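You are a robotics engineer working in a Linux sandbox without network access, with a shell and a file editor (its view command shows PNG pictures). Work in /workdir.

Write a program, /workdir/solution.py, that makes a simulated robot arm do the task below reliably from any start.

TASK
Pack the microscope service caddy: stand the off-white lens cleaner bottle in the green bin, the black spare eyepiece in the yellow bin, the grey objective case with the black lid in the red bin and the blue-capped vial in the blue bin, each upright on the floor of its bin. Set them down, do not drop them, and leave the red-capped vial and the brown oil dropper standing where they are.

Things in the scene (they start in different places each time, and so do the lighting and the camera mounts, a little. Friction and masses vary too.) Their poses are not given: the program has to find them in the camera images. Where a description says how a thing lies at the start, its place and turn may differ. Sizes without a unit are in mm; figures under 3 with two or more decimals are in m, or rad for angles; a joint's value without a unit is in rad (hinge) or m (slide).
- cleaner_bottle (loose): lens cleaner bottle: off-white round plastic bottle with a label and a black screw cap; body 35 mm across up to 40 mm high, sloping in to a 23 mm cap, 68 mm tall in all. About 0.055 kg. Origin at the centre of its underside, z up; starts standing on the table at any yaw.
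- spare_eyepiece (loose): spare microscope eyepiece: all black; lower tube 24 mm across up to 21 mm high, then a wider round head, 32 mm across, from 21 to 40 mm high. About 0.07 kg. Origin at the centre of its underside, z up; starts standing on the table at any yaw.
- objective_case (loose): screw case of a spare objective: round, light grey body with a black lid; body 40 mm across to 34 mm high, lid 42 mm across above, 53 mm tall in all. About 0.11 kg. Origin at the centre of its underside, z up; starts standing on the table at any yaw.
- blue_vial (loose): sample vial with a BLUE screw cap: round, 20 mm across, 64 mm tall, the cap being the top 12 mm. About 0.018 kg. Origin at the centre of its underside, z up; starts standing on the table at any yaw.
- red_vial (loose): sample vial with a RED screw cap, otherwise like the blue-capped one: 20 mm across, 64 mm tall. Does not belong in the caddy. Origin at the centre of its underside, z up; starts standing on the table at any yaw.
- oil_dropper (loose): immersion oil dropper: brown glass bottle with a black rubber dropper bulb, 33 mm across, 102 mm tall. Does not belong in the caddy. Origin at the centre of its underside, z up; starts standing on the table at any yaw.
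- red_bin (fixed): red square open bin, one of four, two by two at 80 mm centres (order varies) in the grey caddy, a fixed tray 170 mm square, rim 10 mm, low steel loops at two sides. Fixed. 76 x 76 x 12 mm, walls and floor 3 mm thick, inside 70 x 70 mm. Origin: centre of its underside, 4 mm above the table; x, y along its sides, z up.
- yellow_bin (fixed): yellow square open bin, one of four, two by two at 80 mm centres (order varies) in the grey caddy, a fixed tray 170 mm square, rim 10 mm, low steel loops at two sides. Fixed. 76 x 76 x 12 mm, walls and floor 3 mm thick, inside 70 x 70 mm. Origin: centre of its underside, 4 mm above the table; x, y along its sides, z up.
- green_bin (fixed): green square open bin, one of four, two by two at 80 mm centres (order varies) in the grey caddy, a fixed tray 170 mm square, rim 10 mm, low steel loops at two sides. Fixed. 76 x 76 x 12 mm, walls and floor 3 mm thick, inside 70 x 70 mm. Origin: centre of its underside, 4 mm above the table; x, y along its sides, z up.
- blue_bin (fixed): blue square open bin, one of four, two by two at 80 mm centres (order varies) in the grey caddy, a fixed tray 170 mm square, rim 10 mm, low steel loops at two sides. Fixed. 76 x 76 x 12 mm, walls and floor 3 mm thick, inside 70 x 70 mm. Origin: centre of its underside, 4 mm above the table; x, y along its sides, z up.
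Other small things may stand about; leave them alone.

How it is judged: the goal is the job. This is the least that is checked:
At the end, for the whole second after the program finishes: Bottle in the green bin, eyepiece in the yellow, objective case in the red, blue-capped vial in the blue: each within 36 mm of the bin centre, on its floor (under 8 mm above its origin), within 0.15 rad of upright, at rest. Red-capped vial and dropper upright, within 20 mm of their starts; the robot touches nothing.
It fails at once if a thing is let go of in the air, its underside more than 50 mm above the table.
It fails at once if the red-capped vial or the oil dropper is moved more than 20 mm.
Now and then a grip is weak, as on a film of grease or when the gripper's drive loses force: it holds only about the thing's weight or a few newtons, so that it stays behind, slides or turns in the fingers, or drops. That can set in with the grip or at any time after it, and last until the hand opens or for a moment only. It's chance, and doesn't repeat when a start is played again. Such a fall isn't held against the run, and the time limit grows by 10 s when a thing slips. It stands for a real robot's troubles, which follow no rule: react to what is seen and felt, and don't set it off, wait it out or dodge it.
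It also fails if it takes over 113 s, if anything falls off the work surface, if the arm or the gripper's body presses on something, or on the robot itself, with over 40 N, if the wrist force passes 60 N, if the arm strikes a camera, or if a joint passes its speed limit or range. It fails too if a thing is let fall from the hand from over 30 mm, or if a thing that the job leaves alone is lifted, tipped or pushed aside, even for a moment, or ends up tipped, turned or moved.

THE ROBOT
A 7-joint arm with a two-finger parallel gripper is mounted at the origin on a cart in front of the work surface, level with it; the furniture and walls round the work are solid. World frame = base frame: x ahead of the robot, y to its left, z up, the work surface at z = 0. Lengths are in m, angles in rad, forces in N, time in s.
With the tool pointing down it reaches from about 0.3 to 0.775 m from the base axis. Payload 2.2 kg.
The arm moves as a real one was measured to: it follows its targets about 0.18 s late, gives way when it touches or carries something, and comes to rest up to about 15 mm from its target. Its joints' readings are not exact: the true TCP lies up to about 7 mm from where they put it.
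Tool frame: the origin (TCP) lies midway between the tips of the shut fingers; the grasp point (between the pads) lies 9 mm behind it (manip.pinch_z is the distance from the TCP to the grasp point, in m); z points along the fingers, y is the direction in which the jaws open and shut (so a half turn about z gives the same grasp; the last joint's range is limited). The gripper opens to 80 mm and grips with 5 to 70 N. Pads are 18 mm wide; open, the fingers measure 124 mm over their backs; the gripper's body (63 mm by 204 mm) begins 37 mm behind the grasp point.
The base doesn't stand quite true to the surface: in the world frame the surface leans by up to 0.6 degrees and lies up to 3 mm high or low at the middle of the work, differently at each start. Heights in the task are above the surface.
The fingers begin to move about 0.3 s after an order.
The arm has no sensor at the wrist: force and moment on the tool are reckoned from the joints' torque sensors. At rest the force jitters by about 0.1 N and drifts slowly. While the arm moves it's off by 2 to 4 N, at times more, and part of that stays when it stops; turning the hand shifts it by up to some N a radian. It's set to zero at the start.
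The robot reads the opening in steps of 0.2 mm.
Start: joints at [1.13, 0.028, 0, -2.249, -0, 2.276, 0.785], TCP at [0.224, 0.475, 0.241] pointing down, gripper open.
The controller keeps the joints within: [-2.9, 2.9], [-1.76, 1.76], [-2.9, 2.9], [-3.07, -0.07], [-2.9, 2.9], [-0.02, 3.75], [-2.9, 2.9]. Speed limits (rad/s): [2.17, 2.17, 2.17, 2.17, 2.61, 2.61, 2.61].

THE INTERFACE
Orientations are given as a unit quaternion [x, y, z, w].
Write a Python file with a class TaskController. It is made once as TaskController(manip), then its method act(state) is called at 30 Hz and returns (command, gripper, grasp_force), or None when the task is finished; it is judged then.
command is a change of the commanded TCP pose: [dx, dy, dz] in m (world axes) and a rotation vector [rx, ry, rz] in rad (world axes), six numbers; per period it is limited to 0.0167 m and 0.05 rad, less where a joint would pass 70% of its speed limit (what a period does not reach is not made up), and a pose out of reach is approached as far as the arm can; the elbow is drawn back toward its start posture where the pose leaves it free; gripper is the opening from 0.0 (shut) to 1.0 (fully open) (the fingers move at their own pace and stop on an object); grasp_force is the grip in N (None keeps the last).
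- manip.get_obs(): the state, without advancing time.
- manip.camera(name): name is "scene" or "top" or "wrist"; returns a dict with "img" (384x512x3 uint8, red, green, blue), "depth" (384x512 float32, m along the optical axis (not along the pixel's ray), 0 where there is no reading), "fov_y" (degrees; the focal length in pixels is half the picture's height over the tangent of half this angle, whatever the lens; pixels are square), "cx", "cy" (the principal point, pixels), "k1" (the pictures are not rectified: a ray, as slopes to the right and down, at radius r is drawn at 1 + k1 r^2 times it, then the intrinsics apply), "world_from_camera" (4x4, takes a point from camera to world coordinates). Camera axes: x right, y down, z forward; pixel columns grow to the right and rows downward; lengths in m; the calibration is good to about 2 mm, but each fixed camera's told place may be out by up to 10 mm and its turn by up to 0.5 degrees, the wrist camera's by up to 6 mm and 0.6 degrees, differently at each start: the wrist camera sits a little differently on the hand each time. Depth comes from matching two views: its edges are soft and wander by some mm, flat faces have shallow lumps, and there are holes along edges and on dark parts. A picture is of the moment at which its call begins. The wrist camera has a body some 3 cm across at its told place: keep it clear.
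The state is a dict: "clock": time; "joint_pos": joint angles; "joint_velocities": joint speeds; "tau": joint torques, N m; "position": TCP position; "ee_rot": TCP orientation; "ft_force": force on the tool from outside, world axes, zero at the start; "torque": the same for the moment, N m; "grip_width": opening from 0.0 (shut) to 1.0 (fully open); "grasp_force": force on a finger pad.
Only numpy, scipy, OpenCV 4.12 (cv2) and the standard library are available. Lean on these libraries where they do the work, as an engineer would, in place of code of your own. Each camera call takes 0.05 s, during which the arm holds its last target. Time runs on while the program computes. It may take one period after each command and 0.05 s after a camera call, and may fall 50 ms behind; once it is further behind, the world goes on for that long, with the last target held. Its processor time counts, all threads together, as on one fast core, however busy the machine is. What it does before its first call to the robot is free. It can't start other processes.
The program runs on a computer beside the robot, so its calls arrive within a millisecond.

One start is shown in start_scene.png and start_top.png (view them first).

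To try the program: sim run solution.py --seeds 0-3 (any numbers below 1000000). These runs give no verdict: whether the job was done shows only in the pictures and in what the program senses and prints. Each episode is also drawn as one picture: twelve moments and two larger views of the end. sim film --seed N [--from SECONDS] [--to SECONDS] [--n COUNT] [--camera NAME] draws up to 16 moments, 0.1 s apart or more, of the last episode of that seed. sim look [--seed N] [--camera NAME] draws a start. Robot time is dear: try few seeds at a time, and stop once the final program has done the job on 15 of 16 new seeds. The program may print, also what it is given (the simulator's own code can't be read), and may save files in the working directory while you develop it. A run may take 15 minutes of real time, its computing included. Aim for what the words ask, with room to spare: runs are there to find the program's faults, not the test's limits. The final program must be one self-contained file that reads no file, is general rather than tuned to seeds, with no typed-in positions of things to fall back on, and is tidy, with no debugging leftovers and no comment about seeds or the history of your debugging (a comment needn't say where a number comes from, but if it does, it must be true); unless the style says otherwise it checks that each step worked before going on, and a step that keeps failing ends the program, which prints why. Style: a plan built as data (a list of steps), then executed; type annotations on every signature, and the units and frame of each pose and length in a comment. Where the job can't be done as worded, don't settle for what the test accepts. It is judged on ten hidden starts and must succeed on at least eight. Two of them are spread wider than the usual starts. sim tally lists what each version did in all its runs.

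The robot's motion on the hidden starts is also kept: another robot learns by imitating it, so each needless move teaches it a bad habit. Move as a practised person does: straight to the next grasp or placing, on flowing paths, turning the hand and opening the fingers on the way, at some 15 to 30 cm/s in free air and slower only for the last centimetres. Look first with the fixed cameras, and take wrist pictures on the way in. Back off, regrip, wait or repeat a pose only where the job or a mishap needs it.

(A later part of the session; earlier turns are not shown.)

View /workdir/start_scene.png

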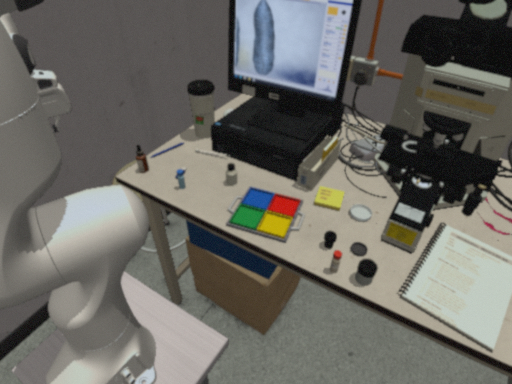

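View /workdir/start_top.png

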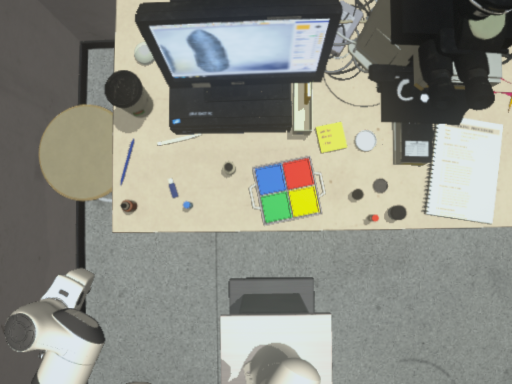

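```bash
cd /workdir; cat > solution.py <<'E'
"""Pack the microscope service caddy.

The top camera maps the table, a plan (a list of Steps) is built from the map, and the steps are
executed one by one. Wrist pictures taken on the way trim each grasp and each placing. A step
that fails is answered by a new plan, which finds the thing again and, if it has toppled, stands
it up.

Lengths are in m, angles in rad, forces in N and times in s. The frames:
  arm frame   the world frame as the joint readings put it.
  map frame   x, y of the world as the top camera puts it; z is the height above the table.
              arm = map + shift, and the wrist camera keeps the shift up to date.
  tool frame  origin at the TCP, z along the fingers, y along the jaws, the camera toward +x.
A pose is the array [x, y, z, yaw, pitch] of the TCP. Yaw is the heading of tool x and pitch a
turn about the level jaw axis: zero points the fingers down, positive lowers the camera's side.
"""
from __future__ import annotations

import itertools
from collections import Counter, deque
from dataclasses import dataclass, replace
from typing import Any, Iterator

import cv2
import numpy as np
from scipy import ndimage
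from scipy.optimize import least_squares, linear_sum_assignment
from scipy.spatial import cKDTree
from scipy.spatial.transform import Rotation

Array = np.ndarray
Script = Iterator[None]  # yields once per control period

UP = np.array([0.0, 0.0, 1.0])
PERIOD = 1 / 30  # s
MAX_FAILURES = 5  # per thing

# The caddy, m; heights are above the table.
BIN_COLOURS = ("red", "yellow", "green", "blue")
BIN_PITCH = 0.080
BIN_SIDE = 0.076
BIN_FLOOR = 0.007
BIN_RIM = 0.016

# The hand, m, tool frame.
FULL_OPENING = 0.080
PINCH = 0.009  # from the TCP back to the grasp point
PAD_FRONT = 0.009  # x of the pads' faces toward the camera
PAD_LEDGE = -0.018  # z of the pads' upper ends
APPROACH_GAP = 0.024  # opening beyond a thing's width, on the way to it
RELEASE_GAP = 0.018  # the same, when letting go
GRIP_FORCE = 25.0  # N

# Motion.
CRUISE_SPEED = 0.27  # m/s
FINAL_SPEED = 0.025  # m/s
ACCELERATION = 0.9  # m/s^2
TURN_SPEED = 1.1  # rad/s
MARGIN = 0.020  # m, wanted between the hand or its load and anything else
LEAST_MARGIN = 0.003  # m, below this a pose or a route is refused
SKIM_HEIGHT = 0.024  # m above the table, below which the hand and its load move only up or down
TOUCH_FORCE = 3.0  # N
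BUMP_FORCE = 18.0  # N

# The arm: modified Denavit-Hartenberg rows (a in m, d in m, alpha in rad) and joint ranges (rad).
LINKS = ((0, 0.333, 0), (0, 0, -np.pi / 2), (0, 0.316, np.pi / 2), (0.0825, 0, np.pi / 2),
         (-0.0825, 0.384, -np.pi / 2), (0, 0, np.pi / 2), (0.088, 0.2192, np.pi / 2))
JOINT_LOW = np.array([-2.9, -1.76, -2.9, -3.07, -2.9, -0.02, -2.9])
JOINT_HIGH = np.array([2.9, 1.76, 2.9, -0.07, 2.9, 3.75, 2.9])


class Mishap(Exception):
    """A step went wrong with the named thing; a new plan may put it right."""

    def __init__(self, name: str, reason: str) -> None:
        super().__init__(f"{name}: {reason}")
        self.name = name


class GiveUp(Exception):
    """The job cannot be carried on."""


# ------------------------------------------------------------------------------------ the things

@dataclass(frozen=True)
class Kind:
    """A round thing. Lengths are in m, heights above its underside."""
    bin: str | None
    cap: str  # colour of its top
    outline: tuple[tuple[float, float], ...]  # (radius, height) from the underside to the top
    grip_z: float  # height of the grasp point
    grip_width: float  # diameter there
    looks: tuple[float, float, float]  # height, width and cap width as the top camera reads them

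    @property
    def height(self) -> float:
        return max(z for _, z in self.outline)

    @property
    def radius(self) -> float:
        return max(r for r, _ in self.outline)


VIAL = ((0, 0), (0.010, 0), (0.010, 0.064), (0, 0.064))
KINDS = {
    "cleaner bottle": Kind(
        "green", "black",
        ((0, 0), (0.0175, 0), (0.0175, 0.040), (0.0115, 0.050), (0.0115, 0.068), (0, 0.068)),
        0.060, 0.023, (0.063, 0.034, 0.021)),
    "eyepiece": Kind(
        "yellow", "black",
        ((0, 0), (0.012, 0), (0.012, 0.021), (0.016, 0.021), (0.016, 0.040), (0.007, 0.040),
         (0.007, 0.036), (0, 0.036)),
        0.030, 0.032, (0.039, 0.027, 0.030)),
    "objective case": Kind(
        "red", "black",
        ((0, 0), (0.020, 0), (0.020, 0.034), (0.021, 0.034), (0.021, 0.053), (0, 0.053)),
        0.042, 0.042, (0.053, 0.043, 0.042)),
    "blue vial": Kind("blue", "blue", VIAL, 0.052, 0.020, (0.057, 0.022, 0.020)),
    "red vial": Kind(None, "red", VIAL, 0.052, 0.020, (0.057, 0.022, 0.020)),
    "oil dropper": Kind(
        None, "black",
        ((0, 0), (0.0165, 0), (0.0165, 0.060), (0.011, 0.062), (0.011, 0.077), (0.007, 0.078),
         (0.007, 0.102), (0, 0.102)),
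        0.070, 0.022, (0.082, 0.035, 0.018)),
}


@dataclass(frozen=True, eq=False)
class Body:
    """A thing and where it is, in the frame its holder names."""
    kind: Kind
    origin: Array  # centre of the underside, m
    axis: Array  # unit vector from the underside to the top

    def along(self, height: float) -> Array:
        """The point of the axis at a height (m) above the underside."""
        return self.origin + height * self.axis

    def shifted(self, offset: Array) -> Body:
        return replace(self, origin=self.origin + offset)

    def seen_from(self, position: Array, rotation: Array) -> Body:
        """The same body in the frame that has the given origin (m) and axes."""
        return Body(self.kind, (self.origin - position) @ rotation, self.axis @ rotation)

    def cylindrical(self, points: Array) -> tuple[Array, Array]:
        """The points' distances from the axis and heights along it, m."""
        offset = points - self.origin
        height = offset @ self.axis
        return np.linalg.norm(offset - height[..., None] * self.axis, axis=-1), height

    def gap(self, points: Array) -> Array:
        """Distances (m) from the enclosing cylinder to the points, negative inside."""
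        radius, height = self.cylindrical(points)
        half = self.kind.height / 2
        return box_gap(np.stack([radius - self.kind.radius, abs(height - half) - half]))

    def misfit(self, points: Array) -> Array:
        """Distances (m) from the surface to the points, negative inside."""
        outline = np.array(self.kind.outline)
        edges = np.diff(outline, axis=0)
        offset = np.stack(self.cylindrical(points), axis=-1)[:, None] - outline[:-1]
        share = np.clip((offset * edges).sum(-1) / (edges ** 2).sum(-1), 0, 1)
        distance = np.linalg.norm(offset - share[..., None] * edges, axis=-1)
        side = np.sign(offset[..., 0] * edges[:, 1] - offset[..., 1] * edges[:, 0])
        nearest = np.arange(len(points)), distance.argmin(1)
        return distance[nearest] * side[nearest]

    def surface(self) -> Array:
        """Points (m) some 15 mm apart all over the surface."""
        rings = np.vstack([np.linspace(a, b, int(np.hypot(*np.subtract(b, a)) / 0.015) + 1, False)
                           for a, b in zip(self.kind.outline[1:], self.kind.outline[2:])])
        angles = np.linspace(0, 2 * np.pi, 12, False)
        spokes = np.c_[np.cos(angles), np.sin(angles)] @ normals_of(self.axis)
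        points = rings[:, :1, None] * spokes + rings[:, 1:, None] * self.axis
        return np.vstack([self.origin + points.reshape(-1, 3), self.along(self.kind.height)])


@dataclass
class Table:
    """What is known of the table top, in the map frame (m)."""
    things: dict[str, Body]  # all but the one in the hand
    bins: dict[str, Array]  # centres of the floors, by colour
    caddy_axes: Array  # 2 x 2, the directions of the bins' sides as columns
    clutter: Array  # points on everything else that stands up from the table
    white: Array  # the table's colour (red, green, blue), scaled to a mean of one

    def packed(self, name: str) -> Body:
        """The named thing as it will stand in its bin."""
        return Body(KINDS[name], self.bins[KINDS[name].bin], UP)

    def is_packed(self, name: str) -> bool:
        """Whether the named thing is known to stand upright on the floor of its bin."""
        if name not in self.things:
            return False
        body = self.things[name]
        offset = body.origin - self.packed(name).origin
        return bool(np.hypot(*offset[:2]) < 0.028 and abs(offset[2]) < 0.005
                    and body.axis[2] > 0.99)

    def obstacles(self, but: str | None = None) -> Array:
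        """Points on the clutter and on all the things but one."""
        return np.vstack([self.clutter] + [body.surface() for name, body in self.things.items()
                                           if name != but])


# -------------------------------------------------------------------------------------- geometry

def normals_of(axis: Array) -> Array:
    """Two unit vectors (rows) square to the axis and to each other."""
    return np.linalg.svd(axis[None])[2][1:]


def box_gap(excess: Array) -> Array:
    """Signed distance to a box, from how far (m) a point lies beyond it along each axis."""
    return np.sqrt((np.maximum(excess, 0) ** 2).sum(0)) + np.minimum(excess.max(0), 0)


def rotation_of(pose: Array) -> Array:
    """The tool's axes (columns) for a pose, or for each of an array of poses."""
    angles = np.stack([np.full(pose.shape[:-1], np.pi), pose[..., 4], pose[..., 3]], axis=-1)
    return Rotation.from_euler("xyz", angles).as_matrix()


def hand_boxes(opening: float) -> Array:
    """Boxes [lowest corner, highest corner] round the hand, m, tool frame."""
    half = opening / 2
    return np.array([
        [(-0.009, -half - 0.015, -0.018), (0.009, half + 0.015, 0.0)],  # finger tips
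        [(-0.012, -half - 0.024, -0.046), (0.012, half + 0.024, -0.018)],  # fingers
        [(-0.032, -0.102, -0.120), (0.032, 0.102, -0.046)],  # gripper body
        [(0.030, -0.034, -0.120), (0.092, 0.008, -0.072)],  # camera
        [(-0.060, -0.060, -0.320), (0.060, 0.060, -0.120)],  # wrist
    ], np.float32)


def clearance(poses: Array, opening: float, points: Array, load: Body | None = None) -> Array:
    """For each pose, the least distance (m) from the hand and its load (tool frame) to points."""
    reach = 0.15 + 0.3 * np.sin(abs(poses[:, 4]).max())
    points = points[cKDTree(poses[:, :2]).query(points[:, :2])[0] < reach]
    if not len(points):
        return np.full(len(poses), reach)
    local = ((points - poses[:, None, :3]) @ rotation_of(poses)).astype(np.float32)
    by_axis = np.ascontiguousarray(np.moveaxis(local, -1, 0))
    gaps = [box_gap(np.maximum(low[:, None, None] - by_axis, by_axis - high[:, None, None]))
            for low, high in hand_boxes(opening)]
    if load is not None:
        gaps.append(load.gap(local))
    return np.min(gaps, axis=(0, 2))


def lowest_point(poses: Array, opening: float, load: Body | None = None) -> Array:
    """For each pose, the z (m) of the lowest point of the hand and its load (tool frame)."""
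    points = [list(itertools.product(*box.T)) for box in hand_boxes(opening)]
    points = np.vstack(points + ([] if load is None else [load.surface()]))
    return poses[:, 2] + (rotation_of(poses)[:, 2] @ points.T).min(1)


def link_frames(joints: Array) -> Array:
    """The 4 x 4 frames (m, arm frame) of the seven links; the last is the tool frame."""
    frames, frame = [], np.eye(4)
    for (a, d, alpha), angle in zip(LINKS, joints - np.r_[np.zeros(6), np.pi / 4]):
        ca, sa, c, s = np.cos(alpha), np.sin(alpha), np.cos(angle), np.sin(angle)
        frame = frame @ [[c, -s, 0, a], [s * ca, c * ca, -sa, -d * sa],
                         [s * sa, c * sa, ca, d * ca], [0, 0, 0, 1]]
        frames.append(frame)
    return np.array(frames)


def predict_joints(joints: Array, rest: Array, start: Array, goal: Array) -> Array | None:
    """The joints (rad) after a move between two poses, or None if the arm cannot follow it."""
    count = int(max(np.linalg.norm(goal[:3] - start[:3]) / 0.03,
                    abs(goal[3:] - start[3:]).max() / 0.1)) + 2
    poses = np.linspace(start, goal, count)
    for pose, rotation in zip(poses, rotation_of(poses)):
        frames = link_frames(joints)
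        tool, axes = frames[-1], frames[:, :3, 2]
        error = np.r_[pose[:3] - tool[:3, 3],
                      Rotation.from_matrix(rotation @ tool[:3, :3].T).as_rotvec()]
        jacobian = np.c_[np.cross(axes, tool[:3, 3] - frames[:, :3, 3]), axes].T
        inverse = np.linalg.pinv(jacobian)
        change = inverse @ error + 0.1 * (np.eye(7) - inverse @ jacobian) @ (rest - joints)
        joints = joints + change
        if abs(change).max() > 0.3 or min(*(joints - JOINT_LOW), *(JOINT_HIGH - joints)) < 0.12:
            return None
    return joints


# ------------------------------------------------------------------------------------ perception

@dataclass
class View:
    """A picture with depth."""
    image: Array  # red, green, blue
    depth: Array  # m along the optical axis, 0 where there is no reading
    rays: Array  # per pixel, camera frame, scaled to z = 1
    focal: float  # pixels
    rotation: Array  # the camera's axes in the world
    position: Array  # the camera's place in the world, m

    def points(self, stride: int = 1) -> Array:
        """The point (m, world) seen at every stride-th pixel; nan where there is no reading."""
        depth = self.depth[::stride, ::stride]
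        local = self.rays[::stride, ::stride] * np.where(depth > 0, depth, np.nan)[..., None]
        return local @ self.rotation.T + self.position


class Camera:
    """One of the robot's cameras."""

    def __init__(self, manip: Any, name: str) -> None:
        self.manip, self.name = manip, name
        self.rays: Array | None = None

    def look(self, shots: int = 1) -> View:
        """Take a picture; several shots are averaged, which fills most holes in the depth."""
        frames = [self.manip.camera(self.name) for _ in range(shots)]
        first = frames[0]
        rows, columns = first["depth"].shape
        focal = rows / 2 / np.tan(np.radians(first["fov_y"]) / 2)
        if self.rays is None:
            matrix = np.array([[focal, 0, first["cx"]], [0, focal, first["cy"]], [0, 0, 1]])
            pixels = np.dstack(np.meshgrid(np.arange(columns), np.arange(rows))).astype(np.float32)
            slopes = cv2.undistortPoints(pixels.reshape(-1, 1, 2), matrix,
                                         np.array([first["k1"], 0, 0, 0]))
            self.rays = np.dstack([slopes.reshape(rows, columns, 2), np.ones((rows, columns))])
        depths = np.array([frame["depth"] for frame in frames])
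        depth = depths.sum(0) / np.maximum((depths > 0).sum(0), 1)
        image = np.mean([frame["img"] for frame in frames], axis=0, dtype=np.float32)
        mount = np.asarray(first["world_from_camera"])
        return View(image, depth, self.rays, focal, mount[:3, :3], mount[:3, 3])


@dataclass
class Cloud:
    """What the wrist camera saw, without the hand itself."""
    points: Array  # m, arm frame
    colours: Array  # red, green, blue, balanced so that the table is grey
    areas: Array  # m^2 that each point stands for, square to the line of sight
    tcp: Array  # m, arm frame, when the picture was taken
    tool_axes: Array  # columns, arm frame, when the picture was taken


def colour_masks(colours: Array) -> dict[str, Array]:
    """Which of the balanced colours (..., 3) are clearly red, yellow, green and blue."""
    hsv = cv2.cvtColor(colours.astype(np.float32).reshape(-1, 1, 3), cv2.COLOR_RGB2HSV)
    hue, saturation, value = np.moveaxis(hsv.reshape(colours.shape), -1, 0)
    vivid = (saturation > 0.3) & (saturation * value > 30)
    return {"red": vivid & ((hue < 20) | (hue > 335)), "yellow": vivid & (hue > 35) & (hue < 80),
            "green": vivid & (hue > 100) & (hue < 175), "blue": vivid & (hue > 190) & (hue < 245)}


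def thinned(points: Array, cell: float) -> Array:
    """One of the points from each cube of the given size (m)."""
    keys = np.floor(points / cell).astype(np.int64) @ [1, 1 << 12, 1 << 24]
    return points[np.unique(keys, return_index=True)[1]]


def table_plane(points: Array) -> Array:
    """The coefficients of z = a x + b y + c (m) for the table among the points."""
    reach = np.hypot(points[:, 0], points[:, 1])
    points = points[(abs(points[:, 2]) < 0.03) & (reach > 0.35) & (reach < 0.8)]
    design = np.c_[points[:, :2], np.ones(len(points))]
    plane = np.array([0, 0, np.median(points[:, 2])])
    for band in (0.010, 0.006, 0.004, 0.004):
        near = abs(points[:, 2] - design @ plane) < band
        plane = np.linalg.lstsq(design[near], points[near, 2], rcond=None)[0]
    return plane


class Survey:
    """Reads the top camera's picture into a Table."""

    def __init__(self, view: View, tcp: Array) -> None:
        """tcp is where the hand is (m, arm frame), so that the arm can be left out."""
        self.view = view
        self.points = view.points()
        self.plane = table_plane(self.points[::3, ::3].reshape(-1, 3))
        self.points[..., 2] -= self.points[..., :2] @ self.plane[:2] + self.plane[2]
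        self.height = self.points[..., 2]
        self.pixel = view.position[2] / view.focal  # m of table per pixel
        share = np.clip(self.points[..., :2] @ tcp[:2] / (tcp[:2] @ tcp[:2]), 0, 1)
        self.off_arm = np.linalg.norm(self.points[..., :2] - share[..., None] * tcp[:2],
                                      axis=-1) > 0.18
        white = np.median(view.image[(abs(self.height) < 0.002) & self.off_arm], axis=0)
        self.white = white / white.mean()
        self.brightness = (view.image / white).max(-1)
        self.masks = colour_masks(view.image / self.white)

    def table(self) -> Table:
        things = self._things()
        bins, axes = self._caddy()
        clutter = thinned(self.points[(self.height > 0.022) & self.off_arm], 0.012)
        for body in things.values():
            clutter = clutter[body.gap(clutter) > 0.014]
        return Table(things, bins, axes, clutter, self.white)

    def _spot(self, rays: Array, height: float) -> Array:
        """Where (x, y in m) the mean of the rays comes down to a height (m) above the table."""
        ray, eye = self.view.rotation @ rays.mean(0), self.view.position
        normal = np.r_[-self.plane[:2], 1]
        return (eye + ray * (height + self.plane[2] - eye @ normal) / (ray @ normal))[:2]

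    def _peaks(self) -> Iterator[tuple[int, int]]:
        """The pixels (row, column) at the tops of small things that stand free, within reach."""
        known = np.isfinite(self.height)
        height = np.where(known, np.maximum(self.height, 0), 0)
        smooth = (cv2.GaussianBlur(height, (0, 0), 2.0)
                  / np.maximum(cv2.GaussianBlur(known.astype(float), (0, 0), 2.0), 1e-6))
        tops = (smooth == ndimage.maximum_filter(smooth, 15)) & (smooth > 0.02) & (smooth < 0.11)
        angles = np.linspace(0, 2 * np.pi, 24, False)
        ring = np.array([np.sin(angles), np.cos(angles)]) * 0.04 / self.pixel
        for row, column in zip(*np.nonzero(tops)):
            around = ndimage.map_coordinates(smooth, ring + [[row], [column]], order=0, cval=1)
            reach = np.hypot(*self._spot(self.view.rays[row, column][None], smooth[row, column]))
            if np.mean(around < 0.018) > 0.55 and 0.25 < reach < 0.8:
                yield row, column

    def _match(self, row: int, column: int, kind: Kind) -> tuple[float, Body | None]:
        """How unlike the kind a peak looks, and where (map frame) such a thing would stand."""
        span = int(0.03 / self.pixel)
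        window = np.s_[row - span:row + span + 1, column - span:column + span + 1]
        disc = np.hypot(*np.mgrid[-span:span + 1, -span:span + 1]) <= span
        height, brightness = self.height[window], self.brightness[window]
        raised = disc & (height > 0.024)
        if raised.sum() < 5:
            return 1e3, None
        outline = disc & ndimage.binary_dilation(raised | np.isnan(height), iterations=2)
        darkest = brightness[outline].min()
        if kind.cap == "black":
            cap = outline & (brightness < min(darkest + 0.25 * (1 - darkest), 0.6))
        else:
            cap = outline & self.masks[kind.cap][window]
        labels, count = ndimage.label(cap)
        if not count:
            return 1e3, None
        cap = labels == np.bincount(labels[cap]).argmax()
        widths = 2 * np.sqrt(np.array([(raised | cap & np.isnan(height)).sum(), cap.sum()]) / np.pi)
        looks = np.r_[np.percentile(height[raised], 90), widths * self.pixel * 0.96]
        cost = (((looks - kind.looks) / [0.005, 0.005, 0.006]) ** 2).sum()
        spot = self._spot(self.view.rays[window][cap], 0.9 * kind.height)
        return cost, Body(kind, np.r_[spot, 0], UP)

    def _things(self) -> dict[str, Body]:
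        """The things, by name; the two bystanders count as clutter if they are not made out."""
        peaks = list(self._peaks())
        matches = [[self._match(*peak, kind) for peak in peaks] for kind in KINDS.values()]
        costs = np.array([[min(cost, 40.0) for cost, _ in row] for row in matches])
        names = list(KINDS)
        things = {names[k]: matches[k][p][1] for k, p in zip(*linear_sum_assignment(costs))
                  if costs[k, p] < 40}
        for name, kind in KINDS.items():
            if kind.bin and name not in things:
                raise Mishap(name, "not found by the top camera")
        return things

    def _caddy(self) -> tuple[dict[str, Array], Array]:
        """The bins' centres and sides, from the four coloured patches that best form a square."""
        patches = []
        for colour in BIN_COLOURS:
            mask = self.masks[colour] & ~(abs(self.height) > 0.03)
            labels, _ = ndimage.label(ndimage.binary_opening(mask, np.ones((3, 3))))
            sides = np.sqrt(np.bincount(labels.ravel())) * self.pixel
            patches.append([self._spot(self.view.rays[labels == label], 0.012)
                            for label in np.flatnonzero(abs(sides - BIN_SIDE) < 0.02)])
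        best, least = None, 0.008
        for centres in itertools.product(*patches):
            centres = np.array(centres) @ [1, 1j]
            spokes = centres - centres.mean()
            heading = np.angle((spokes ** 4).sum()) / 4
            quarters = np.round((np.angle(spokes) - heading) / (np.pi / 2))
            square = BIN_PITCH / np.sqrt(2) * np.exp(1j * (heading + quarters * np.pi / 2))
            if abs(square - spokes).max() < least:
                best, least = (centres.mean() + square, heading), abs(square - spokes).max()
        if best is None:
            raise Mishap("caddy", "not found by the top camera")
        bins = {colour: np.array([centre.real, centre.imag, BIN_FLOOR])
                for colour, centre in zip(BIN_COLOURS, best[0])}
        return bins, Rotation.from_euler("z", best[1] + np.pi / 4).as_matrix()[:2, :2]


def wrist_camera_error(points: Array) -> Array:
    """How far (m, tool frame) the wrist camera misplaces the pads of the wide open fingers."""
    points = points[(abs(points - [0, 0, -0.015]) < [0.025, 0.07, 0.025]).all(1)]
    errors = []
    for side in (-1, 1):
        finger = points[points[:, 1] * side > 0.02] * [1, side, 1]
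        if len(finger) < 300:
            raise Mishap("fingers", "not found by the wrist camera")
        inner = np.percentile(finger[:, 1], 5)
        pad = finger[finger[:, 1] < inner + 0.007]
        ledge = np.percentile(pad[pad[:, 1] > inner + 0.002, 2], 20)
        front = np.median(pad[(pad[:, 1] > inner + 0.002) & (pad[:, 2] > ledge + 0.003), 0])
        errors.append([front - PAD_FRONT, inner * side, ledge - PAD_LEDGE])
    return np.mean(errors, axis=0)


def fit_body(points: Array, guess: Body, may_turn: bool) -> tuple[Body, float]:
    """The body that best fits the points (m), and the share of them that lie on its surface."""
    points = points[::len(points) // 300 + 1]
    half = guess.kind.height / 2
    normals = normals_of(guess.axis)

    def body_at(change: Array) -> Body:
        """change: a move of the middle, then of the top about the middle, m."""
        axis = guess.axis + change[3:] @ normals / half if may_turn else guess.axis
        axis = axis / np.linalg.norm(axis)
        return Body(guess.kind, guess.along(half) + change[:3] - half * axis, axis)

    def residuals(change: Array) -> Array:
        return np.r_[body_at(change).misfit(points), 0.3 * change]

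    result = least_squares(residuals, np.zeros(5 if may_turn else 3), loss="soft_l1",
                           f_scale=0.001, x_scale=0.01, ftol=1e-3, max_nfev=12)
    return body_at(result.x), float(np.mean(abs(result.fun[:len(points)]) < 0.0025))


def sight_standing(cloud: Cloud, expected: Body, tolerance: float) -> Body | None:
    """Find a thing that stands within the tolerance (m) of where it is expected (arm frame)."""
    kind = expected.kind
    top, cap_radius = expected.along(kind.height), kind.grip_width / 2
    nearby = np.linalg.norm(cloud.points - top, axis=1) < tolerance + kind.height
    points, areas = cloud.points[nearby], cloud.areas[nearby]
    level = abs(points[:, 2] - top[2]) < 0.016
    for radius in (tolerance + cap_radius / 2, cap_radius + 0.008, cap_radius + 0.004):
        disc = level & (np.linalg.norm(points[:, :2] - top[:2], axis=1) < radius)
        if disc.sum() < 15:
            return None
        height = np.percentile(points[disc, 2], 80)
        disc &= points[:, 2] > height - 0.005
        top = np.r_[points[disc, :2].mean(0), height]
    if areas[disc].sum() < 0.45 * np.pi * cap_radius ** 2:
        return None
    guess = Body(kind, top - kind.height * UP, UP)
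    own = (guess.gap(points) < 0.005) & (points[:, 2] > guess.origin[2] + 0.014)
    body, quality = fit_body(points[own], guess, may_turn=False)
    return body if quality > 0.7 else None


def sight_near(points: Array, expected: Body) -> Body | None:
    """Follow a body that may have slid or turned a little among the points (m, its frame)."""
    body, quality = expected, 0.0
    for reach in (0.012, 0.006):
        own = body.gap(points) < reach
        if own.sum() < 40:
            return None
        body, quality = fit_body(points[own], body, may_turn=True)
        if quality > 0.85:
            break
    return body if quality > 0.7 else None


def sight_bins(cloud: Cloud, table: Table, shift: Array) -> Array | None:
    """The shift (m) from the map to the arm frame that lays the bins' colours on their squares."""
    points = cloud.points - shift
    low = points[:, 2] < BIN_RIM + 0.008
    masks = colour_masks(cloud.colours[low])
    offsets = np.vstack([points[low][masks[colour]] - table.bins[colour] for colour in BIN_COLOURS])
    offsets[:, :2] = offsets[:, :2] @ table.caddy_axes
    offsets = offsets[(abs(offsets[:, :2]) < BIN_SIDE / 2 + 0.02).all(1)]
    if len(offsets) < 500:
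        return None
    trials = np.arange(-0.02, 0.0201, 0.0005)
    slide = []
    for across in np.sort(offsets[:, :2], axis=0).T:
        covered = (np.searchsorted(across, trials + BIN_SIDE / 2)
                   - np.searchsorted(across, trials - BIN_SIDE / 2))
        best = trials[covered >= 0.995 * covered.max()]
        if np.ptp(best) > 0.008:
            return None
        slide.append(best.mean())
    floor = (abs(offsets[:, :2] - slide) < 0.028).all(1)
    return shift + np.r_[table.caddy_axes @ slide, np.median(offsets[floor, 2])]


def sight_stray(cloud: Cloud, kind: Kind, table: Table, shift: Array) -> Body | None:
    """Find a thing, standing or lying, among what the map does not explain (map frame)."""
    points = cloud.points - shift
    in_caddy = (abs((points[:, :2] - np.mean(list(table.bins.values()), axis=0)[:2])
                    @ table.caddy_axes) < 0.11).all(1)
    new = (points[:, 2] > np.where(in_caddy, BIN_RIM + 0.003, 0.013)) & (points[:, 2] < 0.09)
    for body in table.things.values():
        new[new] = body.gap(points[new]) > 0.007
    if new.sum() < 30:
        return None
    points, colours, areas = points[new], cloud.colours[new], cloud.areas[new]
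    cells = ((points[:, :2] - points[:, :2].min(0)) / 0.004).astype(int)
    cover = np.zeros(cells.max(0) + 1)
    np.add.at(cover, tuple(cells.T), areas)
    labels = ndimage.label(cover > 0.3 * 0.004 ** 2)[0][tuple(cells.T)]
    best, best_score = None, 0.75
    for label in np.unique(labels[labels > 0]):
        own = labels == label
        share = areas[own].sum() / (2 * kind.radius * kind.height)
        if not 0.2 < share < 1.6:
            continue
        for guess in stray_guesses(points[own], kind):
            body, quality = fit_body(points[own], guess, may_turn=guess.axis[2] < 1)
            heights = body.cylindrical(points[own])[1]
            lowest = body.surface()[:, 2].min()
            whole = body.axis[2] > 0.8 or np.ptp(heights) > 0.8 * kind.height
            score = quality + cap_evidence(heights, colours[own], kind)
            if whole and -0.005 < lowest < BIN_RIM + 0.005 and score > best_score:
                best, best_score = body, score
    return best


def stray_guesses(points: Array, kind: Kind) -> Iterator[Body]:
    """Ways in which a thing might stand or lie so as to give the points (m, map frame)."""
    summit = np.percentile(points[:, 2], 95)
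    if summit > kind.height - 0.006:
        top = np.r_[points[points[:, 2] > summit - 0.005, :2].mean(0), summit]
        yield Body(kind, top - kind.height * UP, UP)
        yield Body(kind, top - kind.height * UP, np.array([0.02, 0, np.sqrt(1 - 0.02 ** 2)]))
    middle = np.r_[points[:, :2].mean(0), summit - kind.radius]
    for direction in np.linalg.svd(points[:, :2] - middle[:2], full_matrices=False)[2]:
        for sign in (-1, 1):
            axis = np.r_[sign * direction, 0]
            yield Body(kind, middle - kind.height / 2 * axis, axis)


def cap_evidence(heights: Array, colours: Array, kind: Kind) -> float:
    """Up to +-0.3: how much more the top end than the bottom end has the colour of the cap."""
    top, bottom = heights > 0.85 * kind.height, heights < 0.4 * kind.height
    if top.sum() < 10 or bottom.sum() < 10:
        return 0.0
    if kind.cap == "blue":
        ratio = np.median(colours[:, 2][top] / (colours[:, 0][top] + 10)) / np.median(
            colours[:, 2][bottom] / (colours[:, 0][bottom] + 10))
    else:
        ratio = (np.median(colours[bottom]) + 40) / (np.median(colours[top]) + 40)
    return float(np.clip(0.5 * np.log(ratio), -0.3, 0.3))


# -------------------------------------------------------------------------------------- planning

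@dataclass(frozen=True)
class Step:
    """One entry of the plan. The angles (rad) are those of the pose at which the step ends."""
    action: str  # "pick", "place", "find" or "withdraw"
    name: str  # of the thing
    yaw: float = 0.0
    pitch: float = 0.0
    rise: float = 0.0  # m by which the grasp point lies above the thing's axis


def grasp_pose(body: Body, yaw: float, pitch: float = 0.0, rise: float = 0.0) -> Array:
    """The pose at which the pads close on the body, in the body's frame."""
    pose = np.r_[body.along(body.kind.grip_z) + rise * UP, yaw, pitch]
    pose[:3] += PINCH * rotation_of(pose)[:, 2]
    return pose


def placing_pose(load: Body, floor: Array, yaw: float) -> Array:
    """The pose that stands the load (tool frame) upright on the floor point (m, any frame)."""
    pitch = np.arctan2(-load.axis[0], -load.axis[2])
    pose = np.r_[floor, yaw, pitch if abs(pitch) > 0.05 else 0.0]
    pose[:3] -= rotation_of(pose) @ load.origin
    return pose


def crowding(gaps: Array) -> Array:
    """The cost, in m of travel, of clearances (m) below the margin."""
    return 4 * (np.maximum(MARGIN + 0.004 - gaps, 0) / MARGIN) ** 3


def plan_packing(table: Table, names: list[str], start: Array, first: str | None) -> list[Step]:
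    """Steps that pack the standing things from the start pose (map frame).

    The order and the hand's yaws are those with the least travel, turning and crowding.
    """
    yaws = np.radians(np.arange(-150, 181, 10.0))
    sites = {("pick", name): table.things[name] for name in names}
    sites.update({("place", name): table.packed(name) for name in names})
    fixed = np.vstack([table.clutter] + [body.surface() for name, body in table.things.items()
                                         if name not in names])
    surfaces = {site: body.surface() for site, body in sites.items()}
    gaps, strain = {}, {}
    for site, body in sites.items():
        poses = np.tile(grasp_pose(body, 0.0), (len(yaws), 1))
        poses[:, 3] = yaws
        opening = body.kind.grip_width + (APPROACH_GAP if site[0] == "pick" else RELEASE_GAP)
        gaps[site] = {other: clearance(poses, opening, points)
                      for other, points in [(None, fixed), *surfaces.items()]
                      if other is None or other[1] != site[1]}
        twist = yaws - np.arctan2(body.origin[1], body.origin[0])  # taken up by the last joint
        strain[site] = np.where((twist > -1.7) & (twist < 2.6), 0.005 * twist ** 2, np.inf)

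    def turning(angle: Array) -> Array:
        return 0.02 * abs(angle) + 0.03 * angle ** 2

    best, least = [], np.inf
    for order in itertools.permutations(names):
        if first is not None and order[0] != first:
            continue
        visits = [(action, name) for name in order for action in ("pick", "place")]
        cost, place, came_from = turning(yaws - start[3]), start[:2], []
        for index, site in enumerate(visits):
            done = order[:index // 2]
            present = [None] + [("place" if name in done else "pick", name)
                                for name in names if name != site[1]]
            options = cost + turning(yaws[:, None] - yaws)
            came_from.append(options.argmin(1))
            cost = (options.min(1) + np.linalg.norm(sites[site].origin[:2] - place) + strain[site]
                    + crowding(np.min([gaps[site][other] for other in present], axis=0)))
            place = sites[site].origin[:2]
        if cost.min() < least:
            best, least, choice = [], cost.min(), cost.argmin()
            for site, earlier in zip(visits[::-1], came_from[::-1]):
                best.insert(0, Step(*site, yaw=yaws[choice]))
                choice = earlier[choice]
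    return best


class TiltPlanner:
    """Plans grasps and placings for which the hand has to leave the vertical (map frame)."""

    def __init__(self, table: Table, name: str, rest: Array) -> None:
        """rest is the posture (rad) that the elbow is drawn to."""
        self.table, self.name, self.rest = table, name, rest
        self.obstacles = table.obstacles(but=name)

    def placing(self, load: Body, start: Array, joints: Array) -> tuple[float, Step] | None:
        """The cost and the step of the best placing of the load (tool frame) from a pose."""
        yaws = start[3] + np.radians(np.arange(-180, 181, 15.0))
        poses = np.array([placing_pose(load, self.table.packed(self.name).origin, yaw)
                          for yaw in yaws])
        opening = load.kind.grip_width + RELEASE_GAP
        gaps = np.minimum(clearance(poses, opening, self.obstacles),
                          lowest_point(poses, opening) - BIN_RIM + 0.005)
        costs = crowding(gaps) + 0.05 * abs(yaws - start[3])
        for index in np.argsort(costs):
            if gaps[index] > 0.008 and self._reach(joints, start, poses[index]) is not None:
                return costs[index], Step("place", self.name, *poses[index, 3:])
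        return None

    def righting(self, around: Array, start: Array, joints: Array) -> list[Step]:
        """Steps that grasp a toppled thing aslant and stand it in its bin.

        around holds points (m) on the low things near it, which only here come into the way.
        """
        body = self.table.things[self.name]
        heading = np.arctan2(body.axis[1], body.axis[0])
        opening = body.kind.grip_width + APPROACH_GAP
        obstacles = np.vstack([self.obstacles, around])
        grasps = []
        for half_turns, share, rise in itertools.product(
                range(-2, 3), (0.1, 0.2, 0.3, 0.4, 0.5, 0.6, 1.0), (0.0, 0.003, 0.006, 0.008)):
            yaw, lean = heading + half_turns * np.pi, (-1) ** half_turns * np.arccos(body.axis[2])
            if abs(share * lean) < 1.0 and abs(yaw - start[3]) < 4.5:
                grasps.append((grasp_pose(body, yaw, share * lean, rise), rise, lean))
        poses = np.array([pose for pose, _, _ in grasps])
        gaps = np.minimum(clearance(poses, opening, obstacles), lowest_point(poses, opening))
        costs = [300 * max(0.005 - gap, 0) + 10 * max(0.015 - gap, 0) + 30 * rise
                 + 0.5 * (pose[4] ** 2 + (lean - pose[4]) ** 2) + 0.05 * abs(pose[3] - start[3])
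                 for (pose, rise, lean), gap in zip(grasps, gaps)]
        best, least, tried = None, np.inf, set()
        for index in np.argsort(costs):
            pose, rise, _ = grasps[index]
            if gaps[index] < 0.0 or costs[index] > least or tuple(pose[3:]) in tried:
                continue
            tried.add(tuple(pose[3:]))
            there = self._reach(joints, start, pose)
            load = body.seen_from(pose[:3], rotation_of(pose))
            placing = None if there is None else self.placing(load, pose, there)
            if placing is not None and costs[index] + placing[0] < least + 0.3:
                best = [Step("pick", self.name, *pose[3:], rise), placing[1]]
                least = costs[index] + placing[0] - 0.3
        if best is None:
            raise GiveUp(f"{self.name}: it lies where the hand cannot stand it up")
        return best

    def _reach(self, joints: Array, start: Array, goal: Array) -> Array | None:
        """The joints (rad) at the goal pose, if the arm gets there with its wrist clear."""
        joints = predict_joints(joints, self.rest, start, goal)
        if joints is None:
            return None
        wrist = link_frames(joints)[4, :3, 3]
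        room = min(wrist[2], np.linalg.norm(self.obstacles - wrist, axis=1).min())
        return joints if room > 0.11 else None


def arch(start: Array, goal: Array, heights: Array, bend: float) -> tuple[Array, slice]:
    """Poses that rise from the start, arch over and come straight down to the goal.

    heights holds the z (m) at which the arch leaves and rejoins the vertical, and bend is how
    much higher (m) its corners lie. Also returns which of the poses are the arch proper.
    """
    leave, join = np.r_[start[:2], heights[0]], np.r_[goal[:2], heights[1]]
    corner_in = join + bend * UP
    from_above = heights[0] <= start[2] and start[2] > corner_in[2] - bend / 2
    corner_out = leave if from_above else leave + bend * UP
    span = corner_in - corner_out
    cut = span * min(0.5, 0.09 / max(np.linalg.norm(span), 1e-6))
    t = np.linspace(0, 1, 20)[:, None]
    curves = [(1 - t) ** 2 * a + 2 * t * (1 - t) * b + t ** 2 * c for a, b, c in
              ((leave, corner_out, corner_out + cut), (corner_in - cut, corner_in, join))]
    points = np.vstack([start[:3], *curves, goal[:3]])
    travelled = np.r_[0, np.cumsum(np.linalg.norm(np.diff(points, axis=0), axis=1) + 1e-9)]
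    marks = np.linspace(0, travelled[-1], int(travelled[-1] / 0.002) + 3)
    share = np.clip((marks - travelled[1]) / (travelled[-2] - travelled[1]), 0, 1)
    turned = (share * share * (3 - 2 * share))[:, None] * (goal[3:] - start[3:])
    poses = np.c_[np.array([np.interp(marks, travelled, column) for column in points.T]).T,
                  start[3:] + turned]
    first, last = np.searchsorted(marks, travelled[[1, -2]])
    return poses, slice(min(first, len(marks) - 1), last + 1)


def plan_route(start: Array, goal: Array, opening: float, obstacles: Array,
               load: Body | None = None) -> Array:
    """The poses (map frame) of the lowest arch that keeps the hand and its load clear."""
    ends = np.array([start, goal])
    heights = ends[:, 2] + np.maximum(SKIM_HEIGHT - lowest_point(ends, opening, load), 0)
    best, widest = None, -np.inf
    while heights.max() < 0.3:
        poses, proper = arch(start, goal, heights, 0.035 if load is None else 0.028)
        probes = poses[proper][np.linspace(0, len(poses[proper]) - 1, 24).astype(int)]
        gaps = np.minimum(clearance(probes, opening, obstacles, load),
                          lowest_point(probes, opening, load) - SKIM_HEIGHT + MARGIN + 0.001)
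        if gaps.min() > widest + 0.002 or gaps.min() >= MARGIN:
            best, widest = poses, gaps.min()
        if widest >= MARGIN:
            break
        lack = MARGIN - gaps.reshape(2, -1).min(1)
        heights = heights + np.where(lack > 0, np.clip(lack + 0.001, 0.006, 0.025), 0)
    if widest < LEAST_MARGIN:
        raise GiveUp("there is no clear route for the hand")
    return best


def timing(poses: Array, gentle_end: bool) -> Array:
    """The times (s) at which to pass the poses, within the limits of speed and acceleration."""
    moves = np.diff(poses[:, :3], axis=0)
    lengths = np.linalg.norm(moves, axis=1) + 1e-9
    turns = np.linalg.norm(np.diff(poses[:, 3:], axis=0), axis=1) + 1e-9
    bends = np.linalg.norm(np.diff(moves / lengths[:, None], axis=0), axis=1)
    curvature = ndimage.uniform_filter1d(np.r_[bends, 0] / lengths, 5) + 1e-6
    travelled = np.cumsum(lengths) - lengths / 2
    left = lengths.sum() - travelled
    limit = np.minimum.reduce([np.full(len(lengths), CRUISE_SPEED), TURN_SPEED * lengths / turns,
                               np.sqrt(ACCELERATION / abs(curvature)),
                               np.sqrt(2 * ACCELERATION * np.minimum(travelled, left))])
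    if gentle_end:
        limit = np.minimum(limit, FINAL_SPEED + 3.5 * left)
    apart = abs(travelled[:, None] - travelled)
    speed = np.sqrt(limit ** 2 + 2 * ACCELERATION * apart).min(1)
    return np.r_[0, np.cumsum(lengths / speed)]


# ---------------------------------------------------------------------------------------- motion

class Arm:
    """Plays routes (arm frame) and takes out the arm's standing error with integral feedback."""

    def __init__(self, state: dict[str, Any]) -> None:
        self.state = state
        self.sent_position = np.array(state["position"], float)
        self.sent_rotation = Rotation.from_quat(state["ee_rot"])
        self.aim = np.r_[self.sent_position, self.sent_rotation.as_euler("xyz")[2], 0.0]  # pose
        self.opening = FULL_OPENING  # m, as ordered
        self.feedback = True
        self.bias = np.zeros(6)  # m and rad, added to the aim
        self.past = deque([(state["clock"], self.aim)], maxlen=20)
        self.usual_force = np.zeros(3)  # N, the force reading's slowly moving mean
        self.elapsed = PERIOD  # s since the last period
        self.hold()

    @property
    def position(self) -> Array:
        """The TCP, m."""
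        return np.asarray(self.state["position"])

    @property
    def width(self) -> float:
        """The opening, m."""
        return self.state["grip_width"] * FULL_OPENING

    @property
    def push(self) -> Array:
        """The force (N) that has lately come onto the tool."""
        return self.state["ft_force"] - self.usual_force

    @property
    def goal(self) -> Array:
        """Where the route, as trimmed, takes the TCP, m."""
        return self.route[-1, :3] + self.wanted_trim

    @property
    def moving(self) -> bool:
        return self.progress < self.times[-1] and self.pace > 0

    def follow(self, route: Array, gentle_end: bool = True) -> None:
        """Start on the poses of a route that begins at the present aim."""
        self.hold()
        self.route, self.times, self.feedback = route, timing(route, gentle_end), True

    def hold(self) -> None:
        """Stay at the present aim."""
        self.route, self.times = self.aim[None], np.zeros(1)
        self.progress, self.pace, self.braking = 0.0, 1.0, False
        self.wanted_trim, self.trims = np.zeros(3), np.zeros((2, 3))

    def steer(self, goal: Array) -> None:
        """Bend the rest of the route smoothly so that it takes the TCP to the goal (m)."""
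        self.wanted_trim = goal - self.route[-1, :3]

    def sense(self, state: dict[str, Any]) -> None:
        self.elapsed = float(np.clip(state["clock"] - self.state["clock"], PERIOD, 0.09))
        self.state = state
        self.usual_force = self.usual_force + self.push * self.elapsed / 1.0

    def command(self) -> tuple[Array, float, float]:
        """This period's order for the robot."""
        if self.braking:
            self.pace = max(self.pace - self.elapsed / 0.2, 0.0)
        self.progress += self.pace * (self.elapsed if self.progress else PERIOD)
        blend = 1 - np.exp(-self.elapsed / 0.08)
        self.trims[0] += blend * (self.wanted_trim - self.trims[0])
        self.trims[1] += blend * (self.trims[0] - self.trims[1])
        self.aim = np.array([np.interp(self.progress, self.times, part) for part in self.route.T])
        self.aim[:3] += self.trims[1]
        self.past.append((self.state["clock"], self.aim))
        if self.feedback:
            self._adapt_bias()
        move = self.aim[:3] + self.bias[:3] - self.sent_position
        wanted = Rotation.from_rotvec(self.bias[3:]) * Rotation.from_matrix(rotation_of(self.aim))
        turn = (wanted * self.sent_rotation.inv()).as_rotvec()
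        move *= min(1, 0.0165 / (np.linalg.norm(move) + 1e-12))
        turn *= min(1, 0.049 / (np.linalg.norm(turn) + 1e-12))
        self.sent_position = self.sent_position + move
        self.sent_rotation = Rotation.from_rotvec(turn) * self.sent_rotation
        return np.r_[move, turn], min(self.opening / FULL_OPENING, 1.0), GRIP_FORCE

    def _adapt_bias(self) -> None:
        """Compare the arm with where it should be by now, given that it follows late."""
        times, aims = map(np.array, zip(*self.past))
        moments = self.state["clock"] - np.linspace(0.09, 0.33, 7)
        due = np.array([np.interp(moments, times, part).mean() for part in aims.T])
        turn = Rotation.from_matrix(rotation_of(due)) * Rotation.from_quat(self.state["ee_rot"]).inv()
        error = np.r_[due[:3] - self.position, turn.as_rotvec()]
        limit = np.repeat([0.025, 0.12], 3)
        self.bias = np.clip(self.bias + np.repeat([2.5, 1.5], 3) * self.elapsed * error,
                            -limit, limit)


# ------------------------------------------------------------------------------------- execution

class TaskController:
    """Builds the plan and executes it, one control period per call of act."""

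    def __init__(self, manip: Any) -> None:
        self.manip = manip
        self.top, self.wrist = Camera(manip, "top"), Camera(manip, "wrist")
        self.arm = Arm(manip.get_obs())
        self.rest = np.array(self.arm.state["joint_pos"])  # rad
        self.table: Table
        self.shift = np.zeros(3)  # m, from the map to the arm frame
        self.camera_error = np.zeros(3)  # m, tool frame
        self.load: Body | None = None  # the thing in the hand, tool frame
        self.last_seen = np.zeros(3)  # m, map frame: where to look for a thing that is lost
        self.around = np.zeros((0, 3))  # m, map frame: low things near the one last found
        self.unchecked: str | None = None  # just set down, and not yet seen standing
        self.failures: Counter[str] = Counter()
        self.script = self._run()

    def act(self, state: dict[str, Any]) -> tuple[Array, float, float] | None:
        self.arm.sense(state)
        try:
            next(self.script)
        except StopIteration:
            print(f"Packed all four things in {state['clock']:.1f} s.")
            return None
        except GiveUp as reason:
            print(f"Stopped at {state['clock']:.1f} s. {reason}")
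            return None
        return self.arm.command()

    def _run(self) -> Script:
        actions = {"pick": self._pick, "place": self._place, "find": self._find,
                   "withdraw": self._withdraw}
        self._survey()
        plan = self._plan(None)
        while plan:
            step = plan.pop(0)
            try:
                yield from actions[step.action](step)
                if step.action == "find":
                    plan = self._plan(step.name)
            except Mishap as mishap:
                self._count(mishap)
                yield from self._halt()
                plan = self._recovery(mishap.name, plan)

    def _count(self, mishap: Mishap) -> None:
        print(f"At {self.arm.state['clock']:.1f} s, {mishap}")
        self.failures[mishap.name] += 1
        if self.failures[mishap.name] >= MAX_FAILURES:
            raise GiveUp(f"{mishap} (failure number {MAX_FAILURES})")

    def _survey(self) -> None:
        """Map the table, and check the wrist camera against the fingers."""
        while True:
            try:
                self.table = Survey(self.top.look(shots=3), self.arm.position).table()
                tool_axes = Rotation.from_quat(self.arm.state["ee_rot"]).as_matrix()
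                points = self.wrist.look().points().reshape(-1, 3)
                self.camera_error = wrist_camera_error((points - self.arm.position) @ tool_axes)
                return
            except Mishap as mishap:
                self._count(mishap)

    # Plans.

    def _plan(self, first: str | None) -> list[Step]:
        """The steps for all that is left to do, beginning with the named thing if there is one."""
        table, start, steps = self.table, self._aim_on_map(), []
        names = [name for name, kind in KINDS.items() if kind.bin and not table.is_packed(name)]
        if first in names and (self.load is not None or table.things[first].axis[2] < 0.99):
            planner, joints = TiltPlanner(table, first, self.rest), self.arm.state["joint_pos"]
            if self.load is None:
                steps = planner.righting(self.around, start, joints)
            else:
                placing = planner.placing(self.load, start, joints)
                if placing is None:
                    raise GiveUp(f"{first}: it has turned too far in the fingers to be stood up")
                steps = [placing[1]]
            names.remove(first)
            table = replace(table, things={**table.things, first: table.packed(first)})
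            start = np.r_[table.things[first].origin, steps[-1].yaw, 0.0]
        if names:
            steps += plan_packing(table, names, start, first if first in names else None)
        return steps + [Step("withdraw", steps[-1].name if steps else first)]

    def _recovery(self, name: str, plan: list[Step]) -> list[Step]:
        """The steps that answer a mishap with the named thing."""
        if self._holding():
            return self._plan(name)
        self.load = None
        if name in self.table.things:
            self.last_seen = self.table.things[name].origin
        return [Step("find", name)]

    # Steps.

    def _pick(self, step: Step) -> Script:
        """Go to the thing, trim the way in by wrist pictures and close the fingers on it."""
        arm, body = self.arm, self.table.things[step.name]
        kind = body.kind
        opening = kind.grip_width + APPROACH_GAP
        goal = grasp_pose(body, step.yaw, step.pitch, step.rise)
        obstacles = self.table.obstacles(but=step.name)
        if clearance(goal[None], opening, obstacles)[0] < LEAST_MARGIN:
            raise GiveUp(f"{step.name}: there is no room for the hand round it")
        self._set_out(goal, max(opening, arm.opening if self.unchecked else 0.0))
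        summit = body.surface()[:, 2].max()
        sightings, next_look = 0, 0.0
        while True:
            yield from self._tick(step.name)
            if self.unchecked is None:
                arm.opening = opening
            offset = arm.goal - arm.position
            aside, above = np.hypot(*offset[:2]), arm.position[2] - self.shift[2] - summit
            due = aside < (0.09, 0.02, 0.006, 0.0)[sightings] and above > 0.004
            if due and arm.state["clock"] >= next_look:
                next_look = arm.state["clock"] + 0.2
                if self._sight(step.name):
                    sightings += 1
                    arm.steer(grasp_pose(self.table.things[step.name], step.yaw, step.pitch,
                                         step.rise)[:3] + self.shift)
            if not sightings and aside < 0.02 and arm.aim[2] - self.shift[2] < summit + 0.008:
                raise Mishap(step.name, "it is not where it was seen")
            if abs(offset[2]) < 0.006 and aside < 0.002 or arm.progress > arm.times[-1] + 1.0:
                break
        yield from self._grip(step.name)

    def _grip(self, name: str) -> Script:
        """Close the fingers and check that they hold the thing firmly."""
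        arm, kind = self.arm, KINDS[name]
        arm.opening = 0.0
        deadline = arm.state["clock"] + 1.5
        while arm.state["grasp_force"] < 0.7 * GRIP_FORCE:
            if arm.width < kind.grip_width - 0.01 or arm.state["clock"] > deadline:
                raise Mishap(name, "the fingers got no firm grip")
            arm.feedback = arm.width > kind.grip_width + 0.004
            yield
        if not -0.01 < arm.width - kind.grip_width < 0.006:
            raise Mishap(name, f"the fingers stopped at {arm.width * 1000:.0f} mm")
        body = self.table.things.pop(name)
        self.last_seen = body.origin
        tool_axes = Rotation.from_quat(arm.state["ee_rot"]).as_matrix()
        load = body.seen_from(arm.position - self.shift, tool_axes)
        self.load = load.shifted(np.array([0, -load.along(kind.grip_z)[1], 0]))

    def _place(self, step: Step) -> Script:
        """Carry the load to its bin, lower it until the floor is felt and let go."""
        arm, kind = self.arm, KINDS[step.name]
        floor = self.table.packed(step.name).origin
        goal = placing_pose(self.load, floor, step.yaw)
        press = 0.002 * UP  # m beyond the floor
        self._set_out(goal - np.r_[press, 0, 0], kind.grip_width + RELEASE_GAP)
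        looks, lifted, free_force = 0, False, deque(maxlen=8)
        while True:
            yield from self._tick(step.name)
            offset = arm.position - arm.goal
            aside, above = np.hypot(*offset[:2]), offset[2] - press[2]
            if not lifted and arm.position[2] > arm.route[0, 2] + 0.015:
                lifted = True
                self._check_load(step.name, self._look(), goal[4])
            elif lifted and aside < (0.07, 0.012, 0.0)[looks]:
                looks += 1
                cloud = self._look()
                self._check_load(step.name, cloud, goal[4])
                shift = sight_bins(cloud, self.table, self.shift)
                self.shift = self.shift if shift is None else shift
                underside = rotation_of(goal) @ self.load.origin
                arm.steer(floor + self.shift - underside - press)
            force = arm.state["ft_force"][2]
            if aside > 0.012 or above > 0.004 or not free_force:
                free_force.append(force)
            elif force > np.median(free_force) + TOUCH_FORCE:
                break
            if arm.progress > arm.times[-1] + 0.3:
                arm.steer(arm.goal - 0.015 * arm.elapsed * UP)
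                if arm.goal[2] + (rotation_of(goal) @ self.load.origin)[2] < self.shift[2] - 0.01:
                    raise Mishap(step.name, "the floor of the bin was not felt")
        yield from self._release(step.name)

    def _release(self, name: str) -> Script:
        """Stop pressing and open the fingers."""
        arm, load = self.arm, self.load
        arm.aim = np.r_[arm.aim[:2], arm.position[2], arm.aim[3:]]
        arm.hold()
        arm.feedback = False
        underside = arm.position + rotation_of(arm.aim) @ load.origin - self.shift
        self.table.things[name] = Body(load.kind, np.r_[underside[:2], BIN_FLOOR], UP)
        self.load, self.unchecked = None, name
        arm.opening = load.kind.grip_width + RELEASE_GAP
        deadline = arm.state["clock"] + 1.5
        while arm.width < load.kind.grip_width + 0.004:
            if arm.state["clock"] > deadline:
                raise GiveUp(f"{name}: the fingers do not open")
            yield

    def _find(self, step: Step) -> Script:
        """Look for a lost thing, from higher and higher up, until it is seen at rest."""
        arm, kind = self.arm, KINDS[step.name]
        self.table.things.pop(step.name, None)
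        self.unchecked = None
        arm.opening = min(2 * kind.radius + APPROACH_GAP, FULL_OPENING)
        while abs(arm.width - arm.opening) > 0.003:
            yield
        for height in (None, 0.17, 0.26):
            if height is not None:
                yield from self._look_down_on(self.last_seen, height, step.name)
            earlier = None
            for _ in range(12):
                cloud = self._look()
                body = sight_stray(cloud, kind, self.table, self.shift)
                if body is None:
                    break
                self.last_seen = body.along(kind.height / 2)
                if earlier is not None and abs(body.origin - earlier.origin).max() < 0.002:
                    points = cloud.points - self.shift
                    gaps = body.gap(points)
                    self.around = thinned(
                        points[(gaps > 0.005) & (gaps < 0.12) & (points[:, 2] > 0.004)], 0.005)
                    self.table.things[step.name] = body if body.axis[2] < 0.99 else replace(
                        body, axis=UP)
                    return
                earlier = body
                yield
        raise GiveUp(f"{step.name}: it is nowhere to be seen")

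    def _withdraw(self, step: Step) -> Script:
        """Lift the hand clear of the packed things."""
        start = self._aim_on_map()
        tallest = max(kind.height for kind in KINDS.values() if kind.bin) + BIN_FLOOR
        rise = tallest + 0.04 - lowest_point(start[None], self.arm.opening)[0]
        if rise > 0:
            self._rise(rise)
        while self.arm.moving or self.unchecked:
            yield from self._tick(step.name)

    # Parts of steps.

    def _aim_on_map(self) -> Array:
        return self.arm.aim - np.r_[self.shift, 0, 0]

    def _holding(self) -> bool:
        return self.load is not None and self.arm.width > 0.6 * self.load.kind.grip_width - 0.002

    def _set_out(self, goal: Array, opening: float) -> None:
        """Start on a route to the goal pose (map frame), the fingers at most this open (m)."""
        route = plan_route(self._aim_on_map(), goal, opening, self.table.obstacles(), self.load)
        self.arm.follow(route + np.r_[self.shift, 0, 0])

    def _rise(self, distance: float) -> None:
        """Start straight up by the distance (m)."""
        goal = self.arm.aim + np.r_[distance * UP, 0, 0]
        self.arm.follow(np.linspace(self.arm.aim, goal, 30), gentle_end=False)

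    def _look_down_on(self, spot: Array, height: float, name: str) -> Script:
        """Bring the hand, upright, to a height (m) above a spot (m, map frame)."""
        goal = np.r_[spot[:2], height, self.arm.aim[3], 0.0]
        obstacles = self.table.obstacles()
        while clearance(goal[None], self.arm.opening, obstacles)[0] < 2 * MARGIN:
            goal[:2] *= 0.95
        if self._aim_on_map()[2] < 0.1:
            self._rise(0.1 - self._aim_on_map()[2])
            while self.arm.moving:
                yield from self._tick(name)
        self.arm.follow(np.linspace(self.arm.aim, goal + np.r_[self.shift, 0, 0], 60), False)
        while self.arm.progress < self.arm.times[-1] + 0.25:
            yield from self._tick(name)

    def _halt(self) -> Script:
        """Come to rest along the route, and back off upward if the hand presses on something."""
        self.arm.braking = True
        while self.arm.moving:
            yield
        self.arm.hold()
        if np.linalg.norm(self.arm.push) > BUMP_FORCE / 2:
            self._rise(0.04)
            while self.arm.moving:
                yield

    def _tick(self, name: str) -> Script:
        """Let one period pass, and watch for bumps, for a lost load and for the last placing."""
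        yield
        arm = self.arm
        if np.linalg.norm(arm.push) > BUMP_FORCE:
            raise Mishap(name, "the hand bumped into something")
        if self.load is not None:
            self.last_seen = arm.position - self.shift
            if not self._holding():
                raise Mishap(name, "it slipped from the fingers")
        if self.unchecked:
            body = self.table.things[self.unchecked].shifted(self.shift)
            if arm.position[2] > body.along(body.kind.height + 0.006)[2]:
                placed, self.unchecked = self.unchecked, None
                seen = sight_standing(self._look(), body, 0.012)
                if seen is not None:
                    self.table.things[placed] = seen.shifted(-self.shift)
                if seen is None or not self.table.is_packed(placed):
                    raise Mishap(placed, "it does not stand in its bin")

    def _look(self) -> Cloud:
        """Take a wrist picture."""
        state, view = self.manip.get_obs(), self.wrist.look()
        tcp, axes = np.asarray(state["position"]), Rotation.from_quat(state["ee_rot"]).as_matrix()
        points = view.points(stride=2) - axes @ self.camera_error
        x, y, z = np.moveaxis((points - tcp) @ axes, -1, 0)
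        fingers = ((z < 0.004) & (abs(x) < 0.014)
                   & (abs(y) > state["grip_width"] * FULL_OPENING / 2 - 0.002))
        keep = (z > -0.043) & ~fingers & (points[..., 2] > -0.03)
        return Cloud(points[keep], view.image[::2, ::2][keep] / self.table.white,
                     (2 * view.depth[::2, ::2][keep] / view.focal) ** 2, tcp, axes)

    def _sight(self, name: str) -> bool:
        """Look at the thing to be picked, and lay the map onto it. Tells whether it was seen."""
        cloud, body = self._look(), self.table.things[name]
        expected = body.shifted(self.shift)
        if body.axis[2] == 1:
            seen = sight_standing(cloud, expected, 0.03)
            if seen is not None:
                self.shift = seen.origin - body.origin
        else:
            seen = sight_near(cloud.points[cloud.points[:, 2] > self.shift[2] + 0.008], expected)
            if seen is not None:
                self.table.things[name] = seen.shifted(-self.shift)
        return seen is not None

    def _check_load(self, name: str, cloud: Cloud, pitch: float) -> None:
        """Measure how the load sits in the hand; it should stand upright at this pitch (rad)."""
        points = cloud.points[cloud.points[:, 2] > self.shift[2] + BIN_RIM + 0.003]
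        seen = sight_near((points - cloud.tcp) @ cloud.tool_axes, self.load)
        if seen is not None:
            self.load = seen
            if abs(np.arctan2(-seen.axis[0], -seen.axis[2]) - pitch) > 0.12:
                raise Mishap(name, "it turned in the fingers")
E
cat > off.py <<'E'
import pickle,glob,time,sys,numpy as np
import solution as S
from scipy.spatial.transform import Rotation as R
np.set_printoptions(precision=4,suppress=True,linewidth=150)
class M:
    def __init__(s,d): s.d=d;s.i=0
    def camera(s,n):
        c=s.d[n]
        if isinstance(c,list): s.i+=1; return c[s.i%len(c)]
        return c
    def get_obs(s): return s.d['state']
if __name__=='__main__':
  for f in sorted(glob.glob(sys.argv[1])):
    d=pickle.load(open(f,'rb'));c=S.TaskController(M(d));t=time.time();c._survey();t1=time.time();p=c._plan(None);t2=time.time()
    print(f,round(t1-t,2),round(t2-t1,2),c.camera_error*1000,[(s.name[:6],round(np.degrees(s.yaw))) for s in p])
    sv=S.Survey(c.top.look(3),c.arm.position);pk=list(sv._peaks())
    C=np.array([[sv._match(*q,k)[0] for q in pk] for k in S.KINDS.values()]);C.sort(1);print('   ',len(pk),C[:,0].round(1),C[:,1].round(0))
E
python3 off.py 'data/s*.pkl'
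```

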